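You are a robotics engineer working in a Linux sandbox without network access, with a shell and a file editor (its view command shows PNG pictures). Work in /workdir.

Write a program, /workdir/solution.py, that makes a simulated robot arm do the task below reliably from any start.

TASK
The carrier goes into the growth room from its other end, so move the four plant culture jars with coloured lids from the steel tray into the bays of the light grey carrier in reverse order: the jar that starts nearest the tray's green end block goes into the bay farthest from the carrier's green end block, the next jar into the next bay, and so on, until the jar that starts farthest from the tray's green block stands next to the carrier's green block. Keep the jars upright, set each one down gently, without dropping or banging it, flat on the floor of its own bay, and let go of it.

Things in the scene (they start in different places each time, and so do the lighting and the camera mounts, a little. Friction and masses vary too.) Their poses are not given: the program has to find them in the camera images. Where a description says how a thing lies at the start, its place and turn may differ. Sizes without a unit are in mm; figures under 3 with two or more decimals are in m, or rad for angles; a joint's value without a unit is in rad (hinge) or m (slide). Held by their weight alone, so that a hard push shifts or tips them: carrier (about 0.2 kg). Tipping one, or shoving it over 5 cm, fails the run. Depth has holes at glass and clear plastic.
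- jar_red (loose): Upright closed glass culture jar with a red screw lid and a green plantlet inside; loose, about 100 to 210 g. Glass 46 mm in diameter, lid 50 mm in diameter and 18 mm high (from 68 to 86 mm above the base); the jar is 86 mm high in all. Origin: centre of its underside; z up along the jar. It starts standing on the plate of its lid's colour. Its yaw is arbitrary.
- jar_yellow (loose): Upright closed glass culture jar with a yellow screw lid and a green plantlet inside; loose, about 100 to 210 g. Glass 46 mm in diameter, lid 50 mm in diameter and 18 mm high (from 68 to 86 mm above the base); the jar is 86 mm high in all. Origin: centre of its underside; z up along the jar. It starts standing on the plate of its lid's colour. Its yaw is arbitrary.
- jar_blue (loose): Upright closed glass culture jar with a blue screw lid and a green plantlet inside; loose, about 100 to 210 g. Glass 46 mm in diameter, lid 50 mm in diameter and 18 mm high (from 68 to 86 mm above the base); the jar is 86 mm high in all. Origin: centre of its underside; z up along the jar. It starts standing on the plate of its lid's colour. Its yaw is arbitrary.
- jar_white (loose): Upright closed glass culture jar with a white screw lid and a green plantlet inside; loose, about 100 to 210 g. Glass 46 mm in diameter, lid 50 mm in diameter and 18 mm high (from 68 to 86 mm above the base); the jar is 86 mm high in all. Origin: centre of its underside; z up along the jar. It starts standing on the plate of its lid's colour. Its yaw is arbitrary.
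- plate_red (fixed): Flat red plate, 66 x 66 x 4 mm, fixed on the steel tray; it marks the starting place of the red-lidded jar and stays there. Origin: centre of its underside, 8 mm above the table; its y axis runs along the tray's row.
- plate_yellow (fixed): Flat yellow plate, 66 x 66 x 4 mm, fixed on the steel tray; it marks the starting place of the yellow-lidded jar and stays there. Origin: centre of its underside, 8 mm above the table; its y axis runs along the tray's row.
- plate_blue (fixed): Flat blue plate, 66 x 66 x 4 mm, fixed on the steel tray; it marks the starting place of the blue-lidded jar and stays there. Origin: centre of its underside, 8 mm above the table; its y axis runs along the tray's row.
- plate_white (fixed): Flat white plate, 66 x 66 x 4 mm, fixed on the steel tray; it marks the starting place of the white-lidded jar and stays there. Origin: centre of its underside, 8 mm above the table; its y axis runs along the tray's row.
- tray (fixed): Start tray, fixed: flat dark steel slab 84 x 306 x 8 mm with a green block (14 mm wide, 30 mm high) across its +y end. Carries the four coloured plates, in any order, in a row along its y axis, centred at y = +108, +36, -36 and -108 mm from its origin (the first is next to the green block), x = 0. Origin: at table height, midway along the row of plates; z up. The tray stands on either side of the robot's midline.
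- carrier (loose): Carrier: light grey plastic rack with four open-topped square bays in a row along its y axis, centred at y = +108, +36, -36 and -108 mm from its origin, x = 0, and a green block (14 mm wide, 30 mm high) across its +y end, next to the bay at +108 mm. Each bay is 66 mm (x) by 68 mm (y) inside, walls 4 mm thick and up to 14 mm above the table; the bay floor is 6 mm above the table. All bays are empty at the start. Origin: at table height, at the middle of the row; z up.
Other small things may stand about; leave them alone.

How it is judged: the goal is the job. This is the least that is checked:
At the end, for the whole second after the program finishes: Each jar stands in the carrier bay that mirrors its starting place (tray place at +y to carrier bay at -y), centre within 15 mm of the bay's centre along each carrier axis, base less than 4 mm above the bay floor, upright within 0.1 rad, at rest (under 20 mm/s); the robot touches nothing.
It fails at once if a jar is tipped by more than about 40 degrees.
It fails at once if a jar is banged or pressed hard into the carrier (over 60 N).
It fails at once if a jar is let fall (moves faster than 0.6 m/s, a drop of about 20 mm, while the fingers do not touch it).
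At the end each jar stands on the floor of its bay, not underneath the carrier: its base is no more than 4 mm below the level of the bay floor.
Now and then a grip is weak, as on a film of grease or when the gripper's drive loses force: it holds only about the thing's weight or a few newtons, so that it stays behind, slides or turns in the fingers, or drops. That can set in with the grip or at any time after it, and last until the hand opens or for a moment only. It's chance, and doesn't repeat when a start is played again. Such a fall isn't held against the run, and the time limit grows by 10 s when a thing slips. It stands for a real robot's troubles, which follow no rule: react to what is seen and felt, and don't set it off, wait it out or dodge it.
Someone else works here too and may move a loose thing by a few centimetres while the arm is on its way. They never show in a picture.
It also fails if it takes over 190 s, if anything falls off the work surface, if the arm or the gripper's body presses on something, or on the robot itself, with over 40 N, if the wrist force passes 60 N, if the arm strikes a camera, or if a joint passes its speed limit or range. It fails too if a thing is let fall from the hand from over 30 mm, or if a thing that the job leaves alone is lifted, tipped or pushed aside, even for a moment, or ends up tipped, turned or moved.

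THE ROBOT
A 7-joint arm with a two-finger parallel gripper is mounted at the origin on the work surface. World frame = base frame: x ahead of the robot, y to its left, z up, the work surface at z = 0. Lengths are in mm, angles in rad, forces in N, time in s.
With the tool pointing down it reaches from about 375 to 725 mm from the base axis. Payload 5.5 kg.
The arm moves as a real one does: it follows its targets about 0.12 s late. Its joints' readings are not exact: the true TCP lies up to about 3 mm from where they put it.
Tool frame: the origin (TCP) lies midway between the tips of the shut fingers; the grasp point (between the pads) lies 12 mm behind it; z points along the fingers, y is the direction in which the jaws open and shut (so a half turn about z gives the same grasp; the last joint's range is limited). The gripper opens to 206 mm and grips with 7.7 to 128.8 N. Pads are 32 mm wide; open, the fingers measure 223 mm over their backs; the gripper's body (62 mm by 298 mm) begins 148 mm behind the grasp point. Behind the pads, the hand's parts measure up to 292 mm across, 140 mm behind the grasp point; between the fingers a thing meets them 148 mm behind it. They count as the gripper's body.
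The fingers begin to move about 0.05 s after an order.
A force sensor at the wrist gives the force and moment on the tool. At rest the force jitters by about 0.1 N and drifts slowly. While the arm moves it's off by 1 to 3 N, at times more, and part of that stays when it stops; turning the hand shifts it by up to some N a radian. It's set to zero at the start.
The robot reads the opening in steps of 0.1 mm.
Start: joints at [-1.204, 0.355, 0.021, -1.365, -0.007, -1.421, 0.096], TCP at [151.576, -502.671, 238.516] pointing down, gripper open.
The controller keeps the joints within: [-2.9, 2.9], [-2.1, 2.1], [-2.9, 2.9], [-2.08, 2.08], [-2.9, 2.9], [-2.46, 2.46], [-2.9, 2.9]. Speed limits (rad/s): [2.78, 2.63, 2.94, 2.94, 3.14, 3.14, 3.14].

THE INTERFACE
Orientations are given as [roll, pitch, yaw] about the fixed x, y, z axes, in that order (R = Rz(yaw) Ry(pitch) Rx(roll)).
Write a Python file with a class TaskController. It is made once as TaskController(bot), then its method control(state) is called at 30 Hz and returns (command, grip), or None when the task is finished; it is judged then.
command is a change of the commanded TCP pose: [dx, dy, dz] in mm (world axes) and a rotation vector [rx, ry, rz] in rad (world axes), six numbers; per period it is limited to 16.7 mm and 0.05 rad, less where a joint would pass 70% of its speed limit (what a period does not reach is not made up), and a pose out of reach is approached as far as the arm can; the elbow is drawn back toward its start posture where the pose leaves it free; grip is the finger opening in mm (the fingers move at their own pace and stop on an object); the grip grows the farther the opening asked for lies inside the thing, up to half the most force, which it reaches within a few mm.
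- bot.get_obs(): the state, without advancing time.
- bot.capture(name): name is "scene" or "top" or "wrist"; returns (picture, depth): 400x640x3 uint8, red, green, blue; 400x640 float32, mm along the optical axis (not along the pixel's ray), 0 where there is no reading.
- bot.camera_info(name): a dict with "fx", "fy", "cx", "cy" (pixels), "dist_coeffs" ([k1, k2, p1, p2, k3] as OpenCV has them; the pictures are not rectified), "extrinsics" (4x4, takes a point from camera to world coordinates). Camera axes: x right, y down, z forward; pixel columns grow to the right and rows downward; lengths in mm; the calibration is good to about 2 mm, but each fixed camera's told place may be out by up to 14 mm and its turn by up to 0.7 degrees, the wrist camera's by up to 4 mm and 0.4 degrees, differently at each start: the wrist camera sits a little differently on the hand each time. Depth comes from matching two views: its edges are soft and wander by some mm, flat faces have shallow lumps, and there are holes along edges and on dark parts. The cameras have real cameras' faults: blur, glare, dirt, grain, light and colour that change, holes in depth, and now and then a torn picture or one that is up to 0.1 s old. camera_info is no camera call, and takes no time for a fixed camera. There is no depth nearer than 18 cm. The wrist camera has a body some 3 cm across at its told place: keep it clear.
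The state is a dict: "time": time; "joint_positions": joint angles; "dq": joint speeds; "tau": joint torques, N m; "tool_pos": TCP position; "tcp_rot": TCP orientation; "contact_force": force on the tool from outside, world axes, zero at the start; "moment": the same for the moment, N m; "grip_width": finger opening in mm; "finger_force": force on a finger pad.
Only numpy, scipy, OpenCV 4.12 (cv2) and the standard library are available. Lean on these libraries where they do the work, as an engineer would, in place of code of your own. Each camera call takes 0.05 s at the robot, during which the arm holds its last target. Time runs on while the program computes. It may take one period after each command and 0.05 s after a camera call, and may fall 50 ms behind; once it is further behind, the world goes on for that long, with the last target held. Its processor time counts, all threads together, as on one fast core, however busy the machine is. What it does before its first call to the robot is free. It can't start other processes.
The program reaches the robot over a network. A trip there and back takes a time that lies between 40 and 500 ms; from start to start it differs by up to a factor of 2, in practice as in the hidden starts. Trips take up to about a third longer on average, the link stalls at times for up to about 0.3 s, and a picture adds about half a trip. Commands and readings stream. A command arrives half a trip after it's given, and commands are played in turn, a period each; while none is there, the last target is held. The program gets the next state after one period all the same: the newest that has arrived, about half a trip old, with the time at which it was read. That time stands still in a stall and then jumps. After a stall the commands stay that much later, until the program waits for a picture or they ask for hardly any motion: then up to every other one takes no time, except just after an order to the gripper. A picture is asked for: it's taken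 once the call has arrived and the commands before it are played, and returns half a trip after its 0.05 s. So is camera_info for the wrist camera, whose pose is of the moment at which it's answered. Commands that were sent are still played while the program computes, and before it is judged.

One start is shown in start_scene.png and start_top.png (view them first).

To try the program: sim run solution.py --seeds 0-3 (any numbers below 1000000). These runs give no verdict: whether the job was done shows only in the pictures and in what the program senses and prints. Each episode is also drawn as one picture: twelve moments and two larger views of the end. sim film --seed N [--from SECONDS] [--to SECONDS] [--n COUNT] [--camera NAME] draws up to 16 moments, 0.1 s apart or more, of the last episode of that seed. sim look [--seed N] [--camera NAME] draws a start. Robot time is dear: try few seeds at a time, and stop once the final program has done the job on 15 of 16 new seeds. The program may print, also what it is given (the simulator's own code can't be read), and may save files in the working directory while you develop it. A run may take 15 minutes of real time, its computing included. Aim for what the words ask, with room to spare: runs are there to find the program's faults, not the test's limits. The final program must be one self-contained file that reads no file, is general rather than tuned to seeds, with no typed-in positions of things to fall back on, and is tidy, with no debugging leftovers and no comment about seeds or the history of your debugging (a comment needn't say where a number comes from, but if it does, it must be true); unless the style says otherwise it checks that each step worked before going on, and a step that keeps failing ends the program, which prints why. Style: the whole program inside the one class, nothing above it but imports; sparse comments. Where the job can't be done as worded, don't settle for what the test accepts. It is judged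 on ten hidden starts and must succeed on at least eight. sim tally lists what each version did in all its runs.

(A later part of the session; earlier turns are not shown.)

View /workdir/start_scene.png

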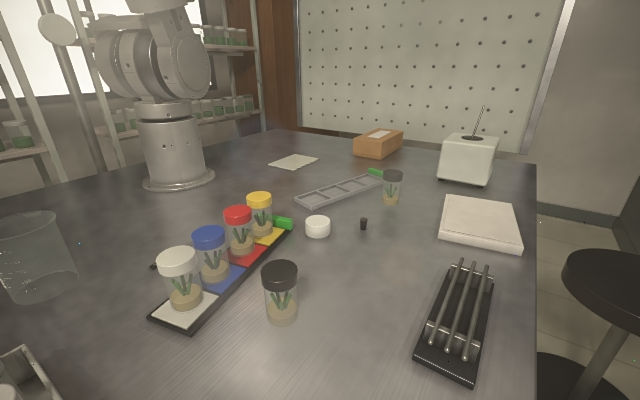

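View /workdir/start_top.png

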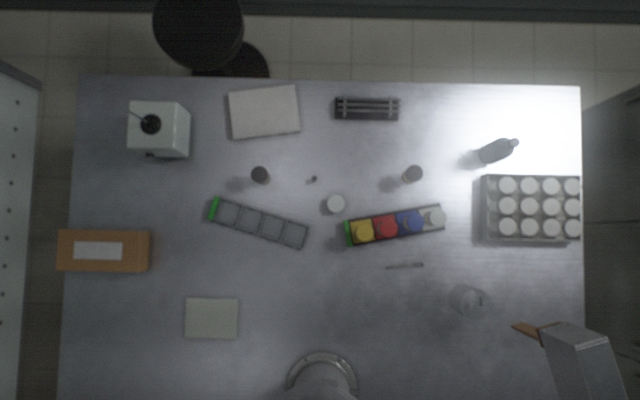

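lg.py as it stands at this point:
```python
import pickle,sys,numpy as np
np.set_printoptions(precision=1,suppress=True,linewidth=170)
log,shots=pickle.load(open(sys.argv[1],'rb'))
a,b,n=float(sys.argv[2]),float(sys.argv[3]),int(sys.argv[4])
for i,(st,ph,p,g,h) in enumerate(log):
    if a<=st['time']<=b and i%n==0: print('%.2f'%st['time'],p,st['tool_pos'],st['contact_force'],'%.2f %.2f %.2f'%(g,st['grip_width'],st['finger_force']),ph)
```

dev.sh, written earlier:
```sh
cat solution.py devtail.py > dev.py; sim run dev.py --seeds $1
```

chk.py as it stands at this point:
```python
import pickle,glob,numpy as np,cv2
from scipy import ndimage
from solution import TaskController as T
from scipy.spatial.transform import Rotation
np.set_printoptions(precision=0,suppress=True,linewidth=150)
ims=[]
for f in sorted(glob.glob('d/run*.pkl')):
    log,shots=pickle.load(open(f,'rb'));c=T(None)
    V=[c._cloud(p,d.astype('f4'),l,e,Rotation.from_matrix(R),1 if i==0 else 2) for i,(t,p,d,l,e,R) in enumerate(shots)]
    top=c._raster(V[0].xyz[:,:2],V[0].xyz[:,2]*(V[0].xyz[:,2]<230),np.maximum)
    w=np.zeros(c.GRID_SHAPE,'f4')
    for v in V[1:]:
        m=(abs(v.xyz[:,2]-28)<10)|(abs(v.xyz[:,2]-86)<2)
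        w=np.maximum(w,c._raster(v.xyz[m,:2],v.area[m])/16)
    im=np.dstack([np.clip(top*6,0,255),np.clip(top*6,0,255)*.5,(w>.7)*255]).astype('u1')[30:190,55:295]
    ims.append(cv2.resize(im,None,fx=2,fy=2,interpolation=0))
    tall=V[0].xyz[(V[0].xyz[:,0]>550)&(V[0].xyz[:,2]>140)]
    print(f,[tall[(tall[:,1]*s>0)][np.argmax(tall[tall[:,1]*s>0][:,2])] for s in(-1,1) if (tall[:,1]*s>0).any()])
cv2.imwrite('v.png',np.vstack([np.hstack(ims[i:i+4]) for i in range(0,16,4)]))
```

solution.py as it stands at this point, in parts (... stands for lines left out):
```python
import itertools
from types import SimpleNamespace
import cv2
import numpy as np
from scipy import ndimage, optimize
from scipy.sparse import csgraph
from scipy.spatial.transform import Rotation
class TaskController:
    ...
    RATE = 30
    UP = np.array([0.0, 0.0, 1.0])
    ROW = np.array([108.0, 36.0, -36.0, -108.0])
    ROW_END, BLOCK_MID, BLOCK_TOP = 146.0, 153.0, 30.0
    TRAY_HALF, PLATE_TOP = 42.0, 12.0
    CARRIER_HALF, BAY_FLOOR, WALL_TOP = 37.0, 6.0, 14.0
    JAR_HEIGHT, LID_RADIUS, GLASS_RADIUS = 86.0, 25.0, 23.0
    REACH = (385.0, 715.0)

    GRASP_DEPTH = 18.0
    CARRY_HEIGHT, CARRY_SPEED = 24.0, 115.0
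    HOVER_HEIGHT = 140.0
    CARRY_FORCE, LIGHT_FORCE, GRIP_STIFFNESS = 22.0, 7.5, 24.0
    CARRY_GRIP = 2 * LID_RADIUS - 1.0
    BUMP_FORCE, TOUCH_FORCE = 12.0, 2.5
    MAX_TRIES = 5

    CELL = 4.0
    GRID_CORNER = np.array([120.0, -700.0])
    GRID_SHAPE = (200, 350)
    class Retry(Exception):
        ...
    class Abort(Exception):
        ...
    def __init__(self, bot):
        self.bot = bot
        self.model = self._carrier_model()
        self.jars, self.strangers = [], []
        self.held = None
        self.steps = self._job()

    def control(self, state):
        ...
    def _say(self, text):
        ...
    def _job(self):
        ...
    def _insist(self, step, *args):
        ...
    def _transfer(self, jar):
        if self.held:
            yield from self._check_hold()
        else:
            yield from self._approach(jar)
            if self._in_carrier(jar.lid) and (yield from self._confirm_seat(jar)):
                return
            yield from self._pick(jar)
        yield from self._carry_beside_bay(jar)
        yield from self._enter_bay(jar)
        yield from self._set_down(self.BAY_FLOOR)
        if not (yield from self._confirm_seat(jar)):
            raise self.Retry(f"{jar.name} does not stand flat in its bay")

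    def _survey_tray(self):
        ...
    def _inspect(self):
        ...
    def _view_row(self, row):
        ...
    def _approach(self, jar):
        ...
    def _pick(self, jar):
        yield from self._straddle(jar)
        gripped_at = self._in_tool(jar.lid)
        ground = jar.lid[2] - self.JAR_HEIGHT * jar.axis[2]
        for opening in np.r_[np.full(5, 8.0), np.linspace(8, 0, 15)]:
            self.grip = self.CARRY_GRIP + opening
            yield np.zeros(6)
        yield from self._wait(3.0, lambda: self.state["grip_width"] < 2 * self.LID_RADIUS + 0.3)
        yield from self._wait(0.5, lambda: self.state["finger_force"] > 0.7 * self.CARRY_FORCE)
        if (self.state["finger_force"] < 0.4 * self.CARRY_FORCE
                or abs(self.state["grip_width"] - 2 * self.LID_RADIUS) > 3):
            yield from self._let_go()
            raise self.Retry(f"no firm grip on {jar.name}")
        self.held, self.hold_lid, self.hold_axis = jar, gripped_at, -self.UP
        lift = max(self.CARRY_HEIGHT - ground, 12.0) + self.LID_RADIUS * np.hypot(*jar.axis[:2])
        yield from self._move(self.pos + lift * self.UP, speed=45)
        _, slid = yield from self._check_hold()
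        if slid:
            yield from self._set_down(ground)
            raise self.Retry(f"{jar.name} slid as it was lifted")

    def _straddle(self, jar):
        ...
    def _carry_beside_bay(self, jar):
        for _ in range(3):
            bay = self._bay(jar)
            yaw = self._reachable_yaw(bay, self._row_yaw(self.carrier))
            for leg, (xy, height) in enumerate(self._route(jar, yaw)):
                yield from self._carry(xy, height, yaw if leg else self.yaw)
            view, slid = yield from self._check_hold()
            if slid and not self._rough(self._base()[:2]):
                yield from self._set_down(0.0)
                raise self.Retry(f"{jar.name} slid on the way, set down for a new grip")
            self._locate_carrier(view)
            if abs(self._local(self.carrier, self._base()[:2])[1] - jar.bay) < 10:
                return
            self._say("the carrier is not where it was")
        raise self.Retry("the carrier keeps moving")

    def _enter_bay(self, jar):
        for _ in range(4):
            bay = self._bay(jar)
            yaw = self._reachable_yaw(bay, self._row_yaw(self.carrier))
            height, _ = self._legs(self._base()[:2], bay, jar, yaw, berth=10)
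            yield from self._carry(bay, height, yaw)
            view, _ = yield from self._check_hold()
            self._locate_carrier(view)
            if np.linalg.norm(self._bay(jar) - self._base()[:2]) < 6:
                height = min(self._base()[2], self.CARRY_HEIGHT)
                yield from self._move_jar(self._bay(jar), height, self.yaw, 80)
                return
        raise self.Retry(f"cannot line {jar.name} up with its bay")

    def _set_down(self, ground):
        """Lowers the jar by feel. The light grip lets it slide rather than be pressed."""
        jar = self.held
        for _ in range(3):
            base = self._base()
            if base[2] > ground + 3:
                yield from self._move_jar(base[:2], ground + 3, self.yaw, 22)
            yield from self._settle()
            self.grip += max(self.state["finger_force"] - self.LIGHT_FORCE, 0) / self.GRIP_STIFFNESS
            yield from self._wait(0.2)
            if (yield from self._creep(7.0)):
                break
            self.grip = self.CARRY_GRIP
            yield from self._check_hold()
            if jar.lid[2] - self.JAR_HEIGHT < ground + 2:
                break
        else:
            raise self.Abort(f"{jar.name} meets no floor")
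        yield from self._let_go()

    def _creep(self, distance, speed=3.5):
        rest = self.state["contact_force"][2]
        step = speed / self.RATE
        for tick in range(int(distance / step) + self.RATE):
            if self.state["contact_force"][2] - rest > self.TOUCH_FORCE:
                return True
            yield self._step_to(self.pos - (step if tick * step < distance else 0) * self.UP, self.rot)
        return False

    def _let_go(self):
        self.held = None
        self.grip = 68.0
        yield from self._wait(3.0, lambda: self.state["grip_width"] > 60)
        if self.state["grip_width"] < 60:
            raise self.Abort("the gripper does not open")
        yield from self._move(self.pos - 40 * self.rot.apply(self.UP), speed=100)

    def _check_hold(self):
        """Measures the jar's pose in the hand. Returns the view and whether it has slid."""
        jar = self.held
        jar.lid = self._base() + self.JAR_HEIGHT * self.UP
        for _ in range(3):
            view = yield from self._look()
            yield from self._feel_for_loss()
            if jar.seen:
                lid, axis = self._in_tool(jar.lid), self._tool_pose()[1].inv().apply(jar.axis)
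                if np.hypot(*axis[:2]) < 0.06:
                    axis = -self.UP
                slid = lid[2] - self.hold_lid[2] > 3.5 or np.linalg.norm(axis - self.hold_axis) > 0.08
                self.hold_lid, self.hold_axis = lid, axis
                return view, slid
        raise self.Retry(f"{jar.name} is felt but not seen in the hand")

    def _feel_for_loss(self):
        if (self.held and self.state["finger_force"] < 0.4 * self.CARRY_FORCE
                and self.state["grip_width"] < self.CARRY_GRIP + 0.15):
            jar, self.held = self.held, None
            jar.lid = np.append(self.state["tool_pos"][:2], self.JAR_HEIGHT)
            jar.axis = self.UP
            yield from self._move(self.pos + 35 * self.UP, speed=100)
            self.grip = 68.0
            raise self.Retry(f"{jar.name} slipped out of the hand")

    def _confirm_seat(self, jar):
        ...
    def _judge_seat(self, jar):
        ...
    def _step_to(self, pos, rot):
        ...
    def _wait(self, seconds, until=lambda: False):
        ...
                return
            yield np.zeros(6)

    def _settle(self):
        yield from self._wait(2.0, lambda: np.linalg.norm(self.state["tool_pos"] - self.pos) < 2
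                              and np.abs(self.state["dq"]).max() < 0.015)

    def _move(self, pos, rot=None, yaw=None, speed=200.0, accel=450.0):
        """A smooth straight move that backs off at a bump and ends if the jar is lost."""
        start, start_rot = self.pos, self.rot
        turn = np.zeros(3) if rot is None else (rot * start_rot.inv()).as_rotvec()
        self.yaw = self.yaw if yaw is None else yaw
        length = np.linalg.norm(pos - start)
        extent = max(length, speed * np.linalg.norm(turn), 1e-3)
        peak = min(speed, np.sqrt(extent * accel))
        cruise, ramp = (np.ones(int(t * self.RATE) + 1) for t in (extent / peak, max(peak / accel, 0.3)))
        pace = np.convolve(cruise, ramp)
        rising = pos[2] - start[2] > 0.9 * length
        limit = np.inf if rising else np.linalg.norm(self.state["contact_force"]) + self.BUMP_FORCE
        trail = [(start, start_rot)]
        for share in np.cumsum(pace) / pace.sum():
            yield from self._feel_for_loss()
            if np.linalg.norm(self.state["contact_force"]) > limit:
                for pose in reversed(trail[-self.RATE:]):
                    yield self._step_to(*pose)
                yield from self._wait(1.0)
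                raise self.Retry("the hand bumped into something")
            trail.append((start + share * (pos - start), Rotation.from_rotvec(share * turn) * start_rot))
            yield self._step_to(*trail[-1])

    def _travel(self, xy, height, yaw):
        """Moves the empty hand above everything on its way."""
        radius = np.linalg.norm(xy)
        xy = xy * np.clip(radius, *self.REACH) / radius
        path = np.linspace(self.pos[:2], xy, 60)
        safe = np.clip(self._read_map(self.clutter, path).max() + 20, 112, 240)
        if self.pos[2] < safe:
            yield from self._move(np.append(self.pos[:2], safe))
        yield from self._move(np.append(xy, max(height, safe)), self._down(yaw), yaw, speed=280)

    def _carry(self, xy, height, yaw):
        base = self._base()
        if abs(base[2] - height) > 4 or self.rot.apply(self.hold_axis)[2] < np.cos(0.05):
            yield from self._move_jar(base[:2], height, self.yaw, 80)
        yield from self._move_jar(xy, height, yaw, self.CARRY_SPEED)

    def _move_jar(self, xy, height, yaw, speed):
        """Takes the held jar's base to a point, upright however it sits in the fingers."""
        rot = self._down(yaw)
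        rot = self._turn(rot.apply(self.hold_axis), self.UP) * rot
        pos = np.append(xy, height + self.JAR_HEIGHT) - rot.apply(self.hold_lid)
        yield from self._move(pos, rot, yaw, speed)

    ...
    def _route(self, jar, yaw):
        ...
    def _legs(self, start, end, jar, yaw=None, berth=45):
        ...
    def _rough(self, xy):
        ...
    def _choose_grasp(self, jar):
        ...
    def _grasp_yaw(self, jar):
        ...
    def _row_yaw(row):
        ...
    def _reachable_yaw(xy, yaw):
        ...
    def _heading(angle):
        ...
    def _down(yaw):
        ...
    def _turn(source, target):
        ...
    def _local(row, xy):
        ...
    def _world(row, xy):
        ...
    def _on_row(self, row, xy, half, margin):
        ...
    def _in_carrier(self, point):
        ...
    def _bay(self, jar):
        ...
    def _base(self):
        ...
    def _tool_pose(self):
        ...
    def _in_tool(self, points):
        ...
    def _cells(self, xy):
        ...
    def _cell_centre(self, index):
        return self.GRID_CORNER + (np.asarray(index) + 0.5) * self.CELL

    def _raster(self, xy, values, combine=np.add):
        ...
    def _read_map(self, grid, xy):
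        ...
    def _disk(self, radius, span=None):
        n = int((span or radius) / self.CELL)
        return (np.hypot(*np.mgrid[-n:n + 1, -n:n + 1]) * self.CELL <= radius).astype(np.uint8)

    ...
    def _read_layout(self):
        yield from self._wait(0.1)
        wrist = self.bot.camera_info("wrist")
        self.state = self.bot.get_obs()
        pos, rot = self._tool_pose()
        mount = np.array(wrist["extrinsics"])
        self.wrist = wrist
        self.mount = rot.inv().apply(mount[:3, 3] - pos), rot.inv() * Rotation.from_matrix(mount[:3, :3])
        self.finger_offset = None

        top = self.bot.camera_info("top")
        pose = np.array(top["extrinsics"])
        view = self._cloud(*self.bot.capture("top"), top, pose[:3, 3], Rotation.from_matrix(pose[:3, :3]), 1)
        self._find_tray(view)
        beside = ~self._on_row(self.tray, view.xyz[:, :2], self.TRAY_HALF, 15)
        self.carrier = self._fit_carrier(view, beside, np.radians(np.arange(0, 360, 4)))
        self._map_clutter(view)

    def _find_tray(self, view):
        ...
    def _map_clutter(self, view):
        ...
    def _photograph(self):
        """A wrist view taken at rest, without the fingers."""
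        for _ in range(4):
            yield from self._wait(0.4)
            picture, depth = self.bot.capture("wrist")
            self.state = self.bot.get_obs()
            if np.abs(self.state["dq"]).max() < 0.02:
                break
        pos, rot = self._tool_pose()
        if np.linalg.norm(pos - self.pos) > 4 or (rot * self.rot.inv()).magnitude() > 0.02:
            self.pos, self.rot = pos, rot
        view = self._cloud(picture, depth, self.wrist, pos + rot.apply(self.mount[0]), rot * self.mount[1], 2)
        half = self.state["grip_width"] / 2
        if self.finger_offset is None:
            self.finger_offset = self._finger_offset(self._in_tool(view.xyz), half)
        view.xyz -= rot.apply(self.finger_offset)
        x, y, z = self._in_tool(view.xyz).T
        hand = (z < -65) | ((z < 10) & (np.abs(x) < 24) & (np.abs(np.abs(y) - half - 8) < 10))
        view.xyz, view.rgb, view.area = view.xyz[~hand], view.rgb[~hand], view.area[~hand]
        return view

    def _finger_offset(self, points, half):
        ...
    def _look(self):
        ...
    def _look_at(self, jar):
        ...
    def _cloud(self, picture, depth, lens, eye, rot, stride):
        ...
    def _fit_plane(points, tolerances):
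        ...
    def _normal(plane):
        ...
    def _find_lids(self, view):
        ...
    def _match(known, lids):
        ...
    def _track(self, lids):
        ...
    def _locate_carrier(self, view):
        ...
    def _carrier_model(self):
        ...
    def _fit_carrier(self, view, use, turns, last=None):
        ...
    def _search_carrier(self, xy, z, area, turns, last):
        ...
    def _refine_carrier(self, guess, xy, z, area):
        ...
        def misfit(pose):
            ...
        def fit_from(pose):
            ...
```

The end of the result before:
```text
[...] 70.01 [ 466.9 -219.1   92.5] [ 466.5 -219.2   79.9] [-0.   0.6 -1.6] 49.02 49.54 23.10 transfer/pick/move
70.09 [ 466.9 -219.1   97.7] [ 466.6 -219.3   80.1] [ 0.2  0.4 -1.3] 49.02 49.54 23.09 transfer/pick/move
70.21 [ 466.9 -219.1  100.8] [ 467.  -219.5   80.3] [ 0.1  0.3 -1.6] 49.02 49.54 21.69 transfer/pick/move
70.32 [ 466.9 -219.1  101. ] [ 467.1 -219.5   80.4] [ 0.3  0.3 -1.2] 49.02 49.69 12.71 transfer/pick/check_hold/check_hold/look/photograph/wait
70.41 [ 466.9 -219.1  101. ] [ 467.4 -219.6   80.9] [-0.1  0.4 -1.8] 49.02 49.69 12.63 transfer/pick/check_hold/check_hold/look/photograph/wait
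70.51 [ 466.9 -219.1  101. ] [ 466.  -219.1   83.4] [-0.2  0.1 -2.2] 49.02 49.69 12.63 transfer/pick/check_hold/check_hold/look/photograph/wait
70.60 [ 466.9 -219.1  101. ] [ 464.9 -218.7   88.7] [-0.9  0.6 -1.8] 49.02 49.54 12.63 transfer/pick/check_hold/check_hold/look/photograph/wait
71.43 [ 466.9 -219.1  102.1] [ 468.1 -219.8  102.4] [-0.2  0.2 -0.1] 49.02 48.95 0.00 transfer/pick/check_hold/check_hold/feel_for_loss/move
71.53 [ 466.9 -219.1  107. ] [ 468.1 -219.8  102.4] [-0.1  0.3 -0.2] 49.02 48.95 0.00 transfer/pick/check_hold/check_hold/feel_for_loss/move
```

```bash
cd /workdir; python3 - <<'E'
s=open('solution.py').read()
def rep(a,b):
    global s
    assert s.count(a)==1,(a,s.count(a)); s=s.replace(a,b)
rep("22.0, 7.5, 24.0","22.0, 6.5, 24.0")
rep('''        self.held = None
        self.steps''','''        self.held = None
        self.finger_offset = None
        self.map_shift = np.zeros(2)
        self.steps''')
rep('''        self.finger_offset = None

        top =''','''
        top =''')
rep('''* self.CELL
        self.map_shift = np.zeros(2)
''','''* self.CELL
''')
rep('''gripped_at, -self.UP
''','''gripped_at, -self.UP
        self.best_force, self.insecure = 0.0, False
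''')
rep('''        _, slid = yield from self._check_hold()
        if slid:
            yield from self._set_down(ground)
            raise self.Retry(f"{jar.name} slid as it was lifted")
''','''        yield from self._check_hold()
        if self.insecure and jar.axis[2] == 1 and level:
            yield from self._set_down(ground)
            raise self.Retry(f"the grip on {jar.name} gave way as it was lifted, set back for a new grip")
''')
rep('''        ground = jar.lid[2] - self.JAR_HEIGHT * jar.axis[2]
''','''        ground = jar.lid[2] - self.JAR_HEIGHT * jar.axis[2]
        lean = np.hypot(*jar.axis[:2])
''')
rep("self.LID_RADIUS * np.hypot(*jar.axis[:2])","self.LID_RADIUS * lean")
rep("if self.insecure and jar.axis[2] == 1 and level:","if self.insecure and lean < 0.06:")
rep('''                yield from self._carry(xy, height, yaw if leg else self.yaw)
            view, slid = yield from self._check_hold()
            if slid and not self._rough(self._base()[:2]):
                yield from self._set_down(0.0)
                raise self.Retry(f"{jar.name} slid on the way, set down for a new grip")
''','''                yield from self._carry(xy, height, yaw if leg else self.yaw, stop=self._should_regrip)
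                if self._should_regrip():
                    break
            view = yield from self._check_hold()
            if self._should_regrip():
                yield from self._set_down(0.0)
                raise self.Retry(f"the grip on {jar.name} gave way, set down for a new grip")
''')
rep('''    def _enter_bay(self, jar):
''','''    def _should_regrip(self):
        return self.insecure and not self._rough(self._base()[:2])

    def _enter_bay(self, jar):
''')
rep('''            view, _ = yield from self._check_hold()
            self._locate_carrier(view)
''','''            self._locate_carrier((yield from self._check_hold()))
''')
a=s.index("        jar = self.held\n        for _ in range(3):\n            base");b=s.index("    def _creep")
s=s[:a]+'''        jar, base = self.held, self._base()
        self.grip += max(self.state["finger_force"] - self.LIGHT_FORCE, 0) / self.GRIP_STIFFNESS
        yield from self._move_jar(base[:2], min(base[2], ground + 3), self.yaw, 22)
        yield from self._settle()
        if not (yield from self._creep(7.0)):
            yield from self._check_hold()
            if jar.lid[2] - self.JAR_HEIGHT > ground + 2:
                raise self.Retry(f"{jar.name} does not reach the floor")
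        yield from self._let_go()

'''+s[b:]
rep('''Returns the view and whether it has slid."""
        jar = self.held
''','''Returns the view."""
        jar, self.grip = self.held, self.CARRY_GRIP
''')
rep('''                slid = lid[2] - self.hold_lid[2] > 3.5 or np.linalg.norm(axis - self.hold_axis) > 0.08
''','''                self.insecure |= lid[2] - self.hold_lid[2] > 2.5 or np.linalg.norm(axis - self.hold_axis) > 0.08
''')
rep("return view, slid","return view")
rep('''    def _feel_for_loss(self):
        if (self.held and self.state["finger_force"] < 0.4 * self.CARRY_FORCE
                and self.state["grip_width"] < self.CARRY_GRIP + 0.15):
''','''    def _feel_grip(self):
        """Notes a grip that weakens, and clears the hand away from a jar that is lost."""
        if not self.held or self.grip > self.CARRY_GRIP:
            return
        force = self.state["finger_force"]
        self.best_force = max(self.best_force, force)
        self.insecure |= force < 0.7 * self.best_force
        if force < 0.4 * self.CARRY_FORCE and self.state["grip_width"] < self.CARRY_GRIP + 0.15:
''')
s=s.replace("_feel_for_loss","_feel_grip")
rep("speed=200.0, accel=450.0):","speed=200.0, accel=450.0, stop=lambda: False):")
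rep('''        self.yaw = self.yaw if yaw is None else yaw
''','''        start_yaw, swing = self.yaw, 0 if yaw is None else yaw - self.yaw
''')
rep('''            yield from self._feel_grip()
            if np.linalg.norm(self.state["contact_force"]) > limit:''','''            yield from self._feel_grip()
            if stop():
                return
            if np.linalg.norm(self.state["contact_force"]) > limit:''')
rep('''            yield self._step_to(*trail[-1])
''','''            self.yaw = start_yaw + share * swing
            yield self._step_to(*trail[-1])
''')
rep('''    def _carry(self, xy, height, yaw):''','''    def _carry(self, xy, height, yaw, stop=lambda: False):''')
rep("yaw, self.CARRY_SPEED)","yaw, self.CARRY_SPEED, stop)")
rep("def _move_jar(self, xy, height, yaw, speed):","def _move_jar(self, xy, height, yaw, speed, stop=lambda: False):")
rep("self._move(pos, rot, yaw, speed)","self._move(pos, rot, yaw, speed, stop=stop)")
rep('''        """Moves the empty hand above everything on its way."""
        radius = np.linalg.norm(xy)
        xy = xy * np.clip(radius, *self.REACH) / radius
        path = np.linspace(self.pos[:2], xy, 60)
''','''        """Moves the empty hand above everything on its way, and round the arm's base."""
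        radius = np.linalg.norm(xy)
        xy = xy * np.clip(radius, *self.REACH) / radius
        path = np.linspace(self.pos[:2], xy, 60)
        radii = np.linalg.norm(path, axis=1)
        if radii.min() < min(self.REACH[0], radii[0]) - 10:
            via = path[np.argmin(radii)] * 1.25 * self.REACH[0] / radii.min()
            yield from self._travel(via, max(height, self.pos[2]), (self.yaw + yaw) / 2)
            path = np.linspace(via, xy, 60)
''')
open('solution.py','w').write(s)
s=open('devtail.py').read()
s=s.replace("if r[1]:","if s.insecure:")
open('devtail.py','w').write(s)
E
cat > chk3.py <<'E'
import pickle,glob,numpy as np
np.set_printoptions(precision=2,suppress=True,linewidth=170)
for f in sorted(glob.glob('d/run*.pkl')):
    log,shots=pickle.load(open(f,'rb'))
    q=np.array([l[0]['joint_positions'] for l in log]);p=np.array([l[0]['tool_pos'] for l in log])
    ff=[l[0]['finger_force'] for l in log if l[4] and 'set_down' not in l[1]]
    print(f,abs(q).max(0),'rmin',np.hypot(*p[:,:2].T).min().round(),'ffmin',round(min(ff),1))
E
python3 chk3.py; sh dev.sh 19-24
```

```text
d/run_452_192.pkl [1.2  0.69 0.5  1.91 0.11 1.57 2.49] rmin 331.0 ffmin 16.6
d/run_459_-205.pkl [1.2  0.69 0.15 2.   0.08 1.49 2.58] rmin 383.0 ffmin 15.4
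d/run_472_-253.pkl [1.2  0.67 0.16 1.97 0.07 1.49 2.33] rmin 385.0 ffmin 12.0
d/run_480_261.pkl [1.2  0.66 0.52 1.94 0.17 1.48 2.65] rmin 331.0 ffmin 18.7
d/run_496_233.pkl [1.2  0.73 0.52 1.97 0.15 1.45 2.15] rmin 331.0 ffmin 20.2
d/run_500_236.pkl [1.2  0.73 0.48 1.94 0.16 1.59 2.49] rmin 344.0 ffmin 18.5
d/run_507_-225.pkl [1.2  0.74 0.16 1.97 0.09 1.51 2.52] rmin 385.0 ffmin 16.6
d/run_515_-256.pkl [1.2  0.63 0.15 2.01 0.07 1.48 2.43] rmin 384.0 ffmin 16.8
d/run_515_171.pkl [1.2  0.58 0.43 1.95 0.14 1.46 2.27] rmin 361.0 ffmin 19.8
d/run_516_-233.pkl [1.2  0.74 0.17 1.99 0.11 1.56 2.34] rmin 384.0 ffmin 7.3
d/run_524_198.pkl [1.2  0.75 0.44 1.97 0.15 1.51 2.42] rmin 356.0 ffmin 16.4
d/run_531_163.pkl [1.2  0.56 0.42 1.94 0.14 1.46 2.23] rmin 366.0 ffmin 0.0
d/run_531_164.pkl [1.2  0.71 0.42 1.96 0.14 1.46 2.29] rmin 366.0 ffmin 0.0
d/run_537_238.pkl [1.2  0.82 0.49 1.93 0.19 1.51 2.15] rmin 347.0 ffmin 19.5
d/run_541_-228.pkl [1.2  0.64 0.16 2.   0.07 1.48 2.64] rmin 384.0 ffmin 16.5
d/run_542_-251.pkl [1.2  0.8  0.2  2.02 0.14 1.54 2.26] rmin 383.0 ffmin 20.2
d/run_546_253.pkl [1.2  0.57 0.45 1.92 0.2  1.57 2.52] rmin 363.0 ffmin 0.0
d/run_546_254.pkl [1.2  0.67 0.45 1.92 0.21 1.57 2.52] rmin 363.0 ffmin 0.0
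d/run_555_252.pkl [1.2  0.83 0.47 1.91 0.22 1.58 2.22] rmin 361.0 ffmin 16.3
d/run_585_-217.pkl [1.2  0.73 0.21 2.02 0.1  1.52 2.31] rmin 380.0 ffmin 0.0
d/run_592_-223.pkl [1.2  0.72 0.21 1.9  0.11 1.57 2.13] rmin 429.0 ffmin 16.6
seed 19: ran (118.82 s, 2.35 s of it while the program computed)
  peaks (forces smoothed over 0.04 s; joint_speed as a share of its limit): {'wrist_N': 13.66, 'joint_speed': 0.27}
  printed:
       carrier moved 20.9 [-6.66 -1.39 -0.02]
    [ 31.1 s] jar 4 stands in its bay, 2.7 mm off centre
    [ 57.0 s] jar 3 stands in its bay, 0.7 mm off centre
    [ 84.7 s] jar 2 stands in its bay, 1.4 mm off centre
    [114.8 s] jar 1 stands in its bay, 0.9 mm off centre
    [117.1 s] done: all four jars stand in their bays
    d/run_547_202.pkl shift [-6.3 -8.6] fo [-2.2 -2.1  0. ]
seed 20: ran (133.57 s, 2.48 s of it while the program computed)
  peaks (forces smoothed over 0.04 s; joint_speed as a share of its limit): {'wrist_N': 10.98, 'joint_speed': 0.25}
  printed:
       carrier moved 21.2 [-2.91 -3.3  -0.01]
    [ 30.4 s] jar 4 stands in its bay, 1.4 mm off centre
    [ 56.2 s] jar 3 stands in its bay, 1.1 mm off centre
    [ 84.5 s] jar 2 stands in its bay, 1.1 mm off centre
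       ff 93.79 9.79 49.69 transfer/pick/move
       jar moved 95.2 jar 1 [  0.3  -0.3 -11.8] [504. 378.  98.] [0. 0. 1.]
       hold 95.2 [ -1.4   0.1 -17.6] [-1.6  0.1 -5.4] [-0. -0. -1.] maxF 2.5
       ff 94.6 6.5 49.69 transfer/pick/set_down/move_jar/move
       jar moved 99.5 jar 1 [-0.3  0.1  7.5] [503. 379.  98.] [0. 0. 1.]
       hold 99.5 [-1.6  0.1 -5.4] [ -2.3   0.4 -12.9] [-0. -0. -1.] maxF 1.7
    [100.7 s] trying again: the grip on jar 1 gave way as it was lifted, set back for a new grip
    [129.5 s] jar 1 stands in its bay, 1.1 mm off centre
    [131.9 s] done: all four jars stand in their bays
    d/run_503_268.pkl shift [-0.6  1.8] fo [0.1 0.1 0. ]
seed 21: ran (115.02 s, 2.37 s of it while the program computed)
  peaks (forces smoothed over 0.04 s; joint_speed as a share of its limit): {'wrist_N': 13.3, 'joint_speed': 0.27}
  printed:
    [ 29.7 s] jar 4 stands in its bay, 0.7 mm off centre
    [ 55.5 s] jar 3 stands in its bay, 1.1 mm off centre
       ff 63.34 6.14 49.83 transfer/pick/move
       jar moved 64.6 jar 2 [  1.    0.3 -11.8] [ 610. -158.   98.] [0. 0. 1.]
       hold 64.6 [ -0.1  -0.3 -17.8] [-1.1 -0.7 -5.3] [-0. -0. -1.] maxF 1.7
       ff 64.14 5.03 49.69 transfer/pick/set_down/move_jar/move
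       jar moved 68.8 jar 2 [ 0.1 -0.2  7.7] [ 610. -158.   98.] [0. 0. 1.]
       hold 68.8 [-1.1 -0.7 -5.3] [ -1.4  -0.7 -12.7] [-0. -0. -1.] maxF 1.2
    [ 69.9 s] trying again: the grip on jar 2 gave way as it was lifted, set back for a new grip
    [ 91.1 s] jar 2 stands in its bay, 1.2 mm off centre
    [111.3 s] jar 1 stands in its bay, 0.8 mm off centre
    [113.4 s] done: all four jars stand in their bays
    d/run_600_-192.pkl shift [-0.3 -8. ] fo [-0.2 -0.8  0. ]
seed 22: ran (124.52 s, 2.35 s of it while the program computed)
  peaks (forces smoothed over 0.04 s; joint_speed as a share of its limit): {'wrist_N': 21.59, 'joint_speed': 0.22}
  printed:
    [ 29.3 s] jar 4 stands in its bay, 0.9 mm off centre
       hold 38.8 [ -0.9  -0.3 -17.6] [ -0.7  -0.2 -15.3] [-0. -0. -1.] maxF 2.4
    [ 42.7 s] trying again: the grip on jar 3 gave way as it was lifted, set back for a new grip
       jar moved 44.3 jar 3 [-0.5  0.3 -9.9] [551. 235.  98.] [0. 0. 1.]
    [ 65.9 s] jar 3 stands in its bay, 2.1 mm off centre
    [ 92.0 s] jar 2 stands in its bay, 1.6 mm off centre
       jar moved 95.9 stranger [-18.6  17.8   0.3] [719. 472. 128.] [0. 0. 1.]
    [120.6 s] jar 1 stands in its bay, 0.8 mm off centre
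    [122.8 s] done: all four jars stand in their bays
    d/run_546_272.pkl shift [8.  7.3] fo [-2.  -0.1  0. ]
seed 23: ran (103.77 s, 2.31 s of it while the program computed)
  peaks (forces smoothed over 0.04 s; joint_speed as a share of its limit): {'wrist_N': 12.11, 'joint_speed': 0.27}
  printed:
       carrier moved 21.7 [-3.99 -0.53 -0.  ]
    [ 29.9 s] jar 4 stands in its bay, 0.4 mm off centre
    [ 55.0 s] jar 3 stands in its bay, 0.2 mm off centre
    [ 77.8 s] jar 2 stands in its bay, 0.3 mm off centre
    [100.1 s] jar 1 stands in its bay, 1.0 mm off centre
    [102.2 s] done: all four jars stand in their bays
    d/run_576_-223.pkl shift [1.8 4.7] fo [-1.8 -0.5  0. ]
seed 24: ran (123.43 s, 2.44 s of it while the program computed)
  peaks (forces smoothed over 0.04 s; joint_speed as a share of its limit): {'wrist_N': 21.45, 'joint_speed': 0.23}
  printed:
    [ 28.3 s] jar 4 stands in its bay, 0.6 mm off centre
       jar moved 37.7 jar 3 [ -1.3  -1.2 -12.2] [481. 160.  98.] [0. 0. 1.]
       hold 37.7 [  0.7  -1.3 -18.1] [ 1.5  0.  -5.2] [-0. -0. -1.] maxF 2.5
    [ 40.2 s] trying again: the grip on jar 3 gave way as it was lifted, set back for a new grip
    [ 63.8 s] jar 3 stands in its bay, 0.9 mm off centre
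    [ 89.5 s] jar 2 stands in its bay, 0.2 mm off centre
    [119.5 s] jar 1 stands in its bay, 0.4 mm off centre
    [121.8 s] done: all four jars stand in their bays
    d/run_476_197.pkl shift [ 4.9 -9.7] fo [ 2.5 -3.3  0. ]
seed 19 drawn, picture: /workdir/pics/film_33_19.png
seed 20 drawn, picture: /workdir/pics/film_33_20.png
seed 21 drawn, picture: /workdir/pics/film_33_21.png
seed 22 drawn, picture: /workdir/pics/film_33_22.png
seed 23 drawn, picture: /workdir/pics/film_33_23.png
seed 24 drawn, picture: /workdir/pics/film_33_24.png
6 run
```

```bash
cd /workdir; python3 lg.py d/run_546_272.pkl 37 42.2 4 | cut -c1-140; echo;  python3 lg.py d/run_476_197.pkl 36 40 4| cut -c1-140
```

```text
37.03 [551. 235.  80.] [550.5 234.4  80. ] [-0.   0.1  0.5] 49.00 52.92 0.00 transfer/pick/wait
37.17 [551. 235.  80.] [550.4 234.4  80. ] [0.6 0.2 0.5] 49.00 50.86 0.08 transfer/pick/wait
37.30 [551.  235.   80.4] [550.4 234.3  80. ] [-0.1  0.3  0. ] 49.00 49.54 22.86 transfer/pick/move
37.41 [551.  235.   82.8] [550.4 234.3  80. ] [-0.2  0.3 -1.1] 49.00 49.54 23.42 transfer/pick/move
37.55 [551.  235.   87.2] [550.4 234.3  80. ] [-0.4  0.2 -0.7] 49.00 49.69 11.54 transfer/pick/move
37.70 [551.  235.   90.7] [551.  234.5  80.4] [-0.3 -0.1 -0.5] 49.00 49.69 11.43 transfer/pick/move
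37.81 [551. 235.  92.] [551.5 234.8  80.7] [-0.6  0.3 -0.7] 49.00 49.69 11.43 transfer/pick/move
37.97 [551. 235.  92.] [552.3 235.2  82.2] [ 0.1  0.4 -0.7] 49.00 49.69 11.43 transfer/pick/check_hold/check_hold/look/photograph/wait
38.10 [551. 235.  92.] [550.9 234.3  85.4] [-0.5 -0.5 -2.2] 49.00 49.54 21.92 transfer/pick/check_hold/check_hold/look/photograph/wait
38.23 [551. 235.  92.] [551.4 234.4  90. ] [-0.2 -0.1 -0.8] 49.00 49.54 22.05 transfer/pick/check_hold/check_hold/look/photograph/wait
38.95 [551.  235.   91.3] [551.2 234.5  92.5] [-0.3 -0.2 -1.8] 49.65 49.54 22.05 transfer/pick/set_down/move_jar/move
39.08 [551.  235.   89.5] [551.2 234.5  92.5] [-0.3 -0.2 -1.9] 49.65 49.54 22.05 transfer/pick/set_down/move_jar/move
39.21 [551.  235.   87.1] [551.1 234.5  92.5] [-0.3 -0.2 -1.8] 49.65 49.54 22.05 transfer/pick/set_down/move_jar/move
39.33 [551.  235.   85.9] [551.1 234.5  92.5] [-0.3 -0.2 -1.8] 49.65 49.83 6.61 transfer/pick/set_down/move_jar/move
39.48 [551.  235.   85.7] [551.2 234.5  92.5] [-0.4  0.  -1.9] 49.65 49.83 6.26 transfer/pick/set_down/settle/wait
39.60 [551.  235.   85.7] [551.5 234.7  92.3] [-0.6 -0.4 -1.4] 49.65 49.83 6.26 transfer/pick/set_down/settle/wait
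39.75 [551.  235.   85.7] [552.1 235.1  90.5] [-0.2  0.3 -1.8] 49.65 49.83 6.26 transfer/pick/set_down/settle/wait
39.88 [551.  235.   85.7] [551.1 235.   87.8] [-0.5 -0.4 -2.2] 49.65 49.83 6.26 transfer/pick/set_down/settle/wait
40.02 [551.  235.   85.4] [550.9 234.9  86.5] [-0.3 -0.4 -1.6] 49.65 49.83 6.26 transfer/pick/set_down/creep
40.15 [551. 235.  85.] [550.9 235.   86.2] [ 0.  -0.1 -1.6] 49.65 49.83 6.26 transfer/pick/set_down/creep
40.27 [551.  235.   84.5] [551.  235.   86.1] [-0.2 -0.1 -1.6] 49.65 49.83 6.26 transfer/pick/set_down/creep
40.40 [551. 235.  84.] [550.9 235.2  86. ] [-0.1 -0.1 -1.4] 49.65 49.83 6.26 transfer/pick/set_down/creep
40.55 [551.  235.   83.6] [551.1 235.2  85.9] [ 0.  -0.  -1.4] 49.65 49.83 6.26 transfer/pick/set_down/creep
40.67 [551.  235.   83.1] [551.4 234.9  85.5] [ 0.  -0.2 -1.7] 49.65 49.83 6.26 transfer/pick/set_down/creep
40.82 [551.  235.   82.6] [551.  234.7  84.8] [-0.1 -0.3 -2. ] 49.65 49.83 6.26 transfer/pick/set_down/creep
40.95 [551.  235.   82.2] [551.  234.7  84.3] [ 0.   0.3 -1.9] 49.65 49.83 6.26 transfer/pick/set_down/creep
41.08 [551.  235.   81.7] [551.  234.7  83.9] [-0.2 -0.  -1.8] 49.65 49.83 6.26 transfer/pick/set_down/creep
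41.22 [551.  235.   81.2] [551.1 234.6  83.4] [-0.2  0.1 -1.6] 49.65 49.83 6.26 transfer/pick/set_down/creep
41.34 [551.  235.   80.8] [551.1 234.6  83. ] [-0.3  0.  -1.4] 49.65 49.83 6.26 transfer/pick/set_down/creep
41.48 [551.  235.   80.5] [551.1 234.6  82.7] [-1.6  0.4  6.8] 68.00 49.83 6.31 transfer/pick/set_down/let_go/wait
41.62 [551.  235.   80.5] [551.5 234.6  82.7] [-1.1 -0.3  6.1] 68.00 49.83 6.30 transfer/pick/set_down/let_go/wait
41.73 [551.  235.   80.5] [551.6 234.6  82.6] [-2.8 -0.2 12.9] 68.00 49.83 6.35 transfer/pick/set_down/let_go/wait
41.88 [551.  235.   80.5] [551.7 234.6  82.1] [-0.8 -0.   0.3] 68.00 50.71 0.00 transfer/pick/set_down/let_go/wait
42.02 [551.  235.   81.4] [551.2 234.4  81. ] [-0.2 -0.  -0.1] 68.00 66.30 0.00 transfer/pick/set_down/let_go/move
42.14 [551. 235.  87.] [550.9 234.6  80.7] [-0.2  0.4 -0.1] 68.00 67.91 0.00 transfer/pick/set_down/let_go/move

36.05 [480.5 161.6  79.9] [480.7 161.3  80.2] [0.8 0.4 0.1] 49.00 50.86 0.14 transfer/pick/wait
36.19 [480.5 161.6  80.3] [480.8 161.3  80.3] [0.3 0.3 0.4] 49.00 49.54 22.91 transfer/pick/move
36.33 [480.5 161.6  82.7] [480.8 161.3  80.3] [-0.2  0.3  0.4] 49.00 49.54 20.72 transfer/pick/move
36.46 [480.5 161.6  87.2] [480.8 161.3  80.3] [-0.1  0.2  0. ] 49.00 49.69 14.57 transfer/pick/move
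36.58 [480.5 161.6  90.7] [480.9 161.4  80.3] [ 0.   0.3 -0.7] 49.00 49.69 14.55 transfer/pick/move
36.72 [480.5 161.6  92. ] [481.5 161.6  80.7] [-0.3  0.1 -1.6] 49.00 49.69 14.55 transfer/pick/move
36.86 [480.5 161.6  92. ] [480.6 161.2  82.2] [-0.2  0.1 -2. ] 49.00 49.69 14.55 transfer/pick/check_hold/check_hold/look/photograph/wait
36.99 [480.5 161.6  92. ] [480.1 161.   86. ] [ 0.3 -0.1 -1.5] 49.00 49.54 14.55 transfer/pick/check_hold/check_hold/look/photograph/wait
37.09 [480.5 161.6  92. ] [480.8 161.3  89.8] [ 0.4  0.5 -1.2] 49.00 49.39 14.55 transfer/pick/check_hold/check_hold/look/photograph/wait
37.83 [480.5 161.6  92. ] [480.6 161.2  92.6] [-0.   0.6 -1.3] 49.26 49.24 12.62 transfer/pick/set_down/move_jar/move
37.97 [480.5 161.6  92. ] [480.6 161.2  92.6] [-0.1  0.5 -1.3] 49.26 49.24 12.63 transfer/pick/set_down/move_jar/move
38.09 [480.5 161.6  91.8] [480.6 161.2  92.6] [ 0.   0.5 -1.3] 49.26 49.24 12.63 transfer/pick/set_down/creep
38.22 [480.5 161.6  91.3] [480.6 161.2  92.6] [ 0.   0.4 -2. ] 49.26 49.39 8.81 transfer/pick/set_down/creep
38.36 [480.5 161.6  90.9] [480.9 161.2  92.9] [ 0.2  0.3 -1.6] 49.26 49.39 8.58 transfer/pick/set_down/creep
38.49 [480.5 161.6  90.4] [480.9 161.4  92.9] [ 0.   0.6 -1.7] 49.26 49.39 8.58 transfer/pick/set_down/creep
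38.63 [480.5 161.6  89.9] [480.8 161.4  93. ] [ 0.2  0.5 -1.7] 49.26 49.39 8.58 transfer/pick/set_down/creep
38.77 [480.5 161.6  89.5] [480.7 161.4  93. ] [ 0.2  0.4 -1.6] 49.26 49.39 8.58 transfer/pick/set_down/creep
38.88 [480.5 161.6  89. ] [480.7 161.3  92.9] [ 0.1  0.7 -1.5] 49.26 49.39 8.58 transfer/pick/set_down/creep
39.03 [480.5 161.6  88.9] [480.5 161.1  92.3] [ 1.8  3.  19.9] 68.00 49.39 8.98 transfer/pick/set_down/let_go/wait
39.17 [480.5 161.6  88.9] [480.5 161.1  92.1] [-1.3  2.5 20. ] 68.00 49.54 9.18 transfer/pick/set_down/let_go/wait
39.30 [480.5 161.6  88.9] [480.6 161.1  91.9] [-1.3  1.3 20.3] 68.00 49.54 9.52 transfer/pick/set_down/let_go/wait
39.42 [480.5 161.6  88.9] [480.6 161.1  91.4] [-1.   0.   0.1] 68.00 52.33 0.00 transfer/pick/set_down/let_go/wait
39.57 [480.5 161.6  92. ] [481.2 161.6  90.6] [-0.1  0.5  0.3] 68.00 67.18 0.00 transfer/pick/set_down/let_go/move
39.69 [480.5 161.6 100. ] [481.6 161.7  90.3] [-0.1  0.6  0.3] 68.00 67.91 0.00 transfer/pick/set_down/let_go/move
39.83 [480.5 161.6 112. ] [480.9 161.4  89.7] [-0.3  0.6  0.2] 68.00 68.06 0.00 transfer/pick/set_down/let_go/move
39.97 [480.5 161.6 122.4] [480.6 161.2  89.5] [-0.1  0.4  0.2] 68.00 68.06 0.00 transfer/pick/set_down/let_go/move
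```

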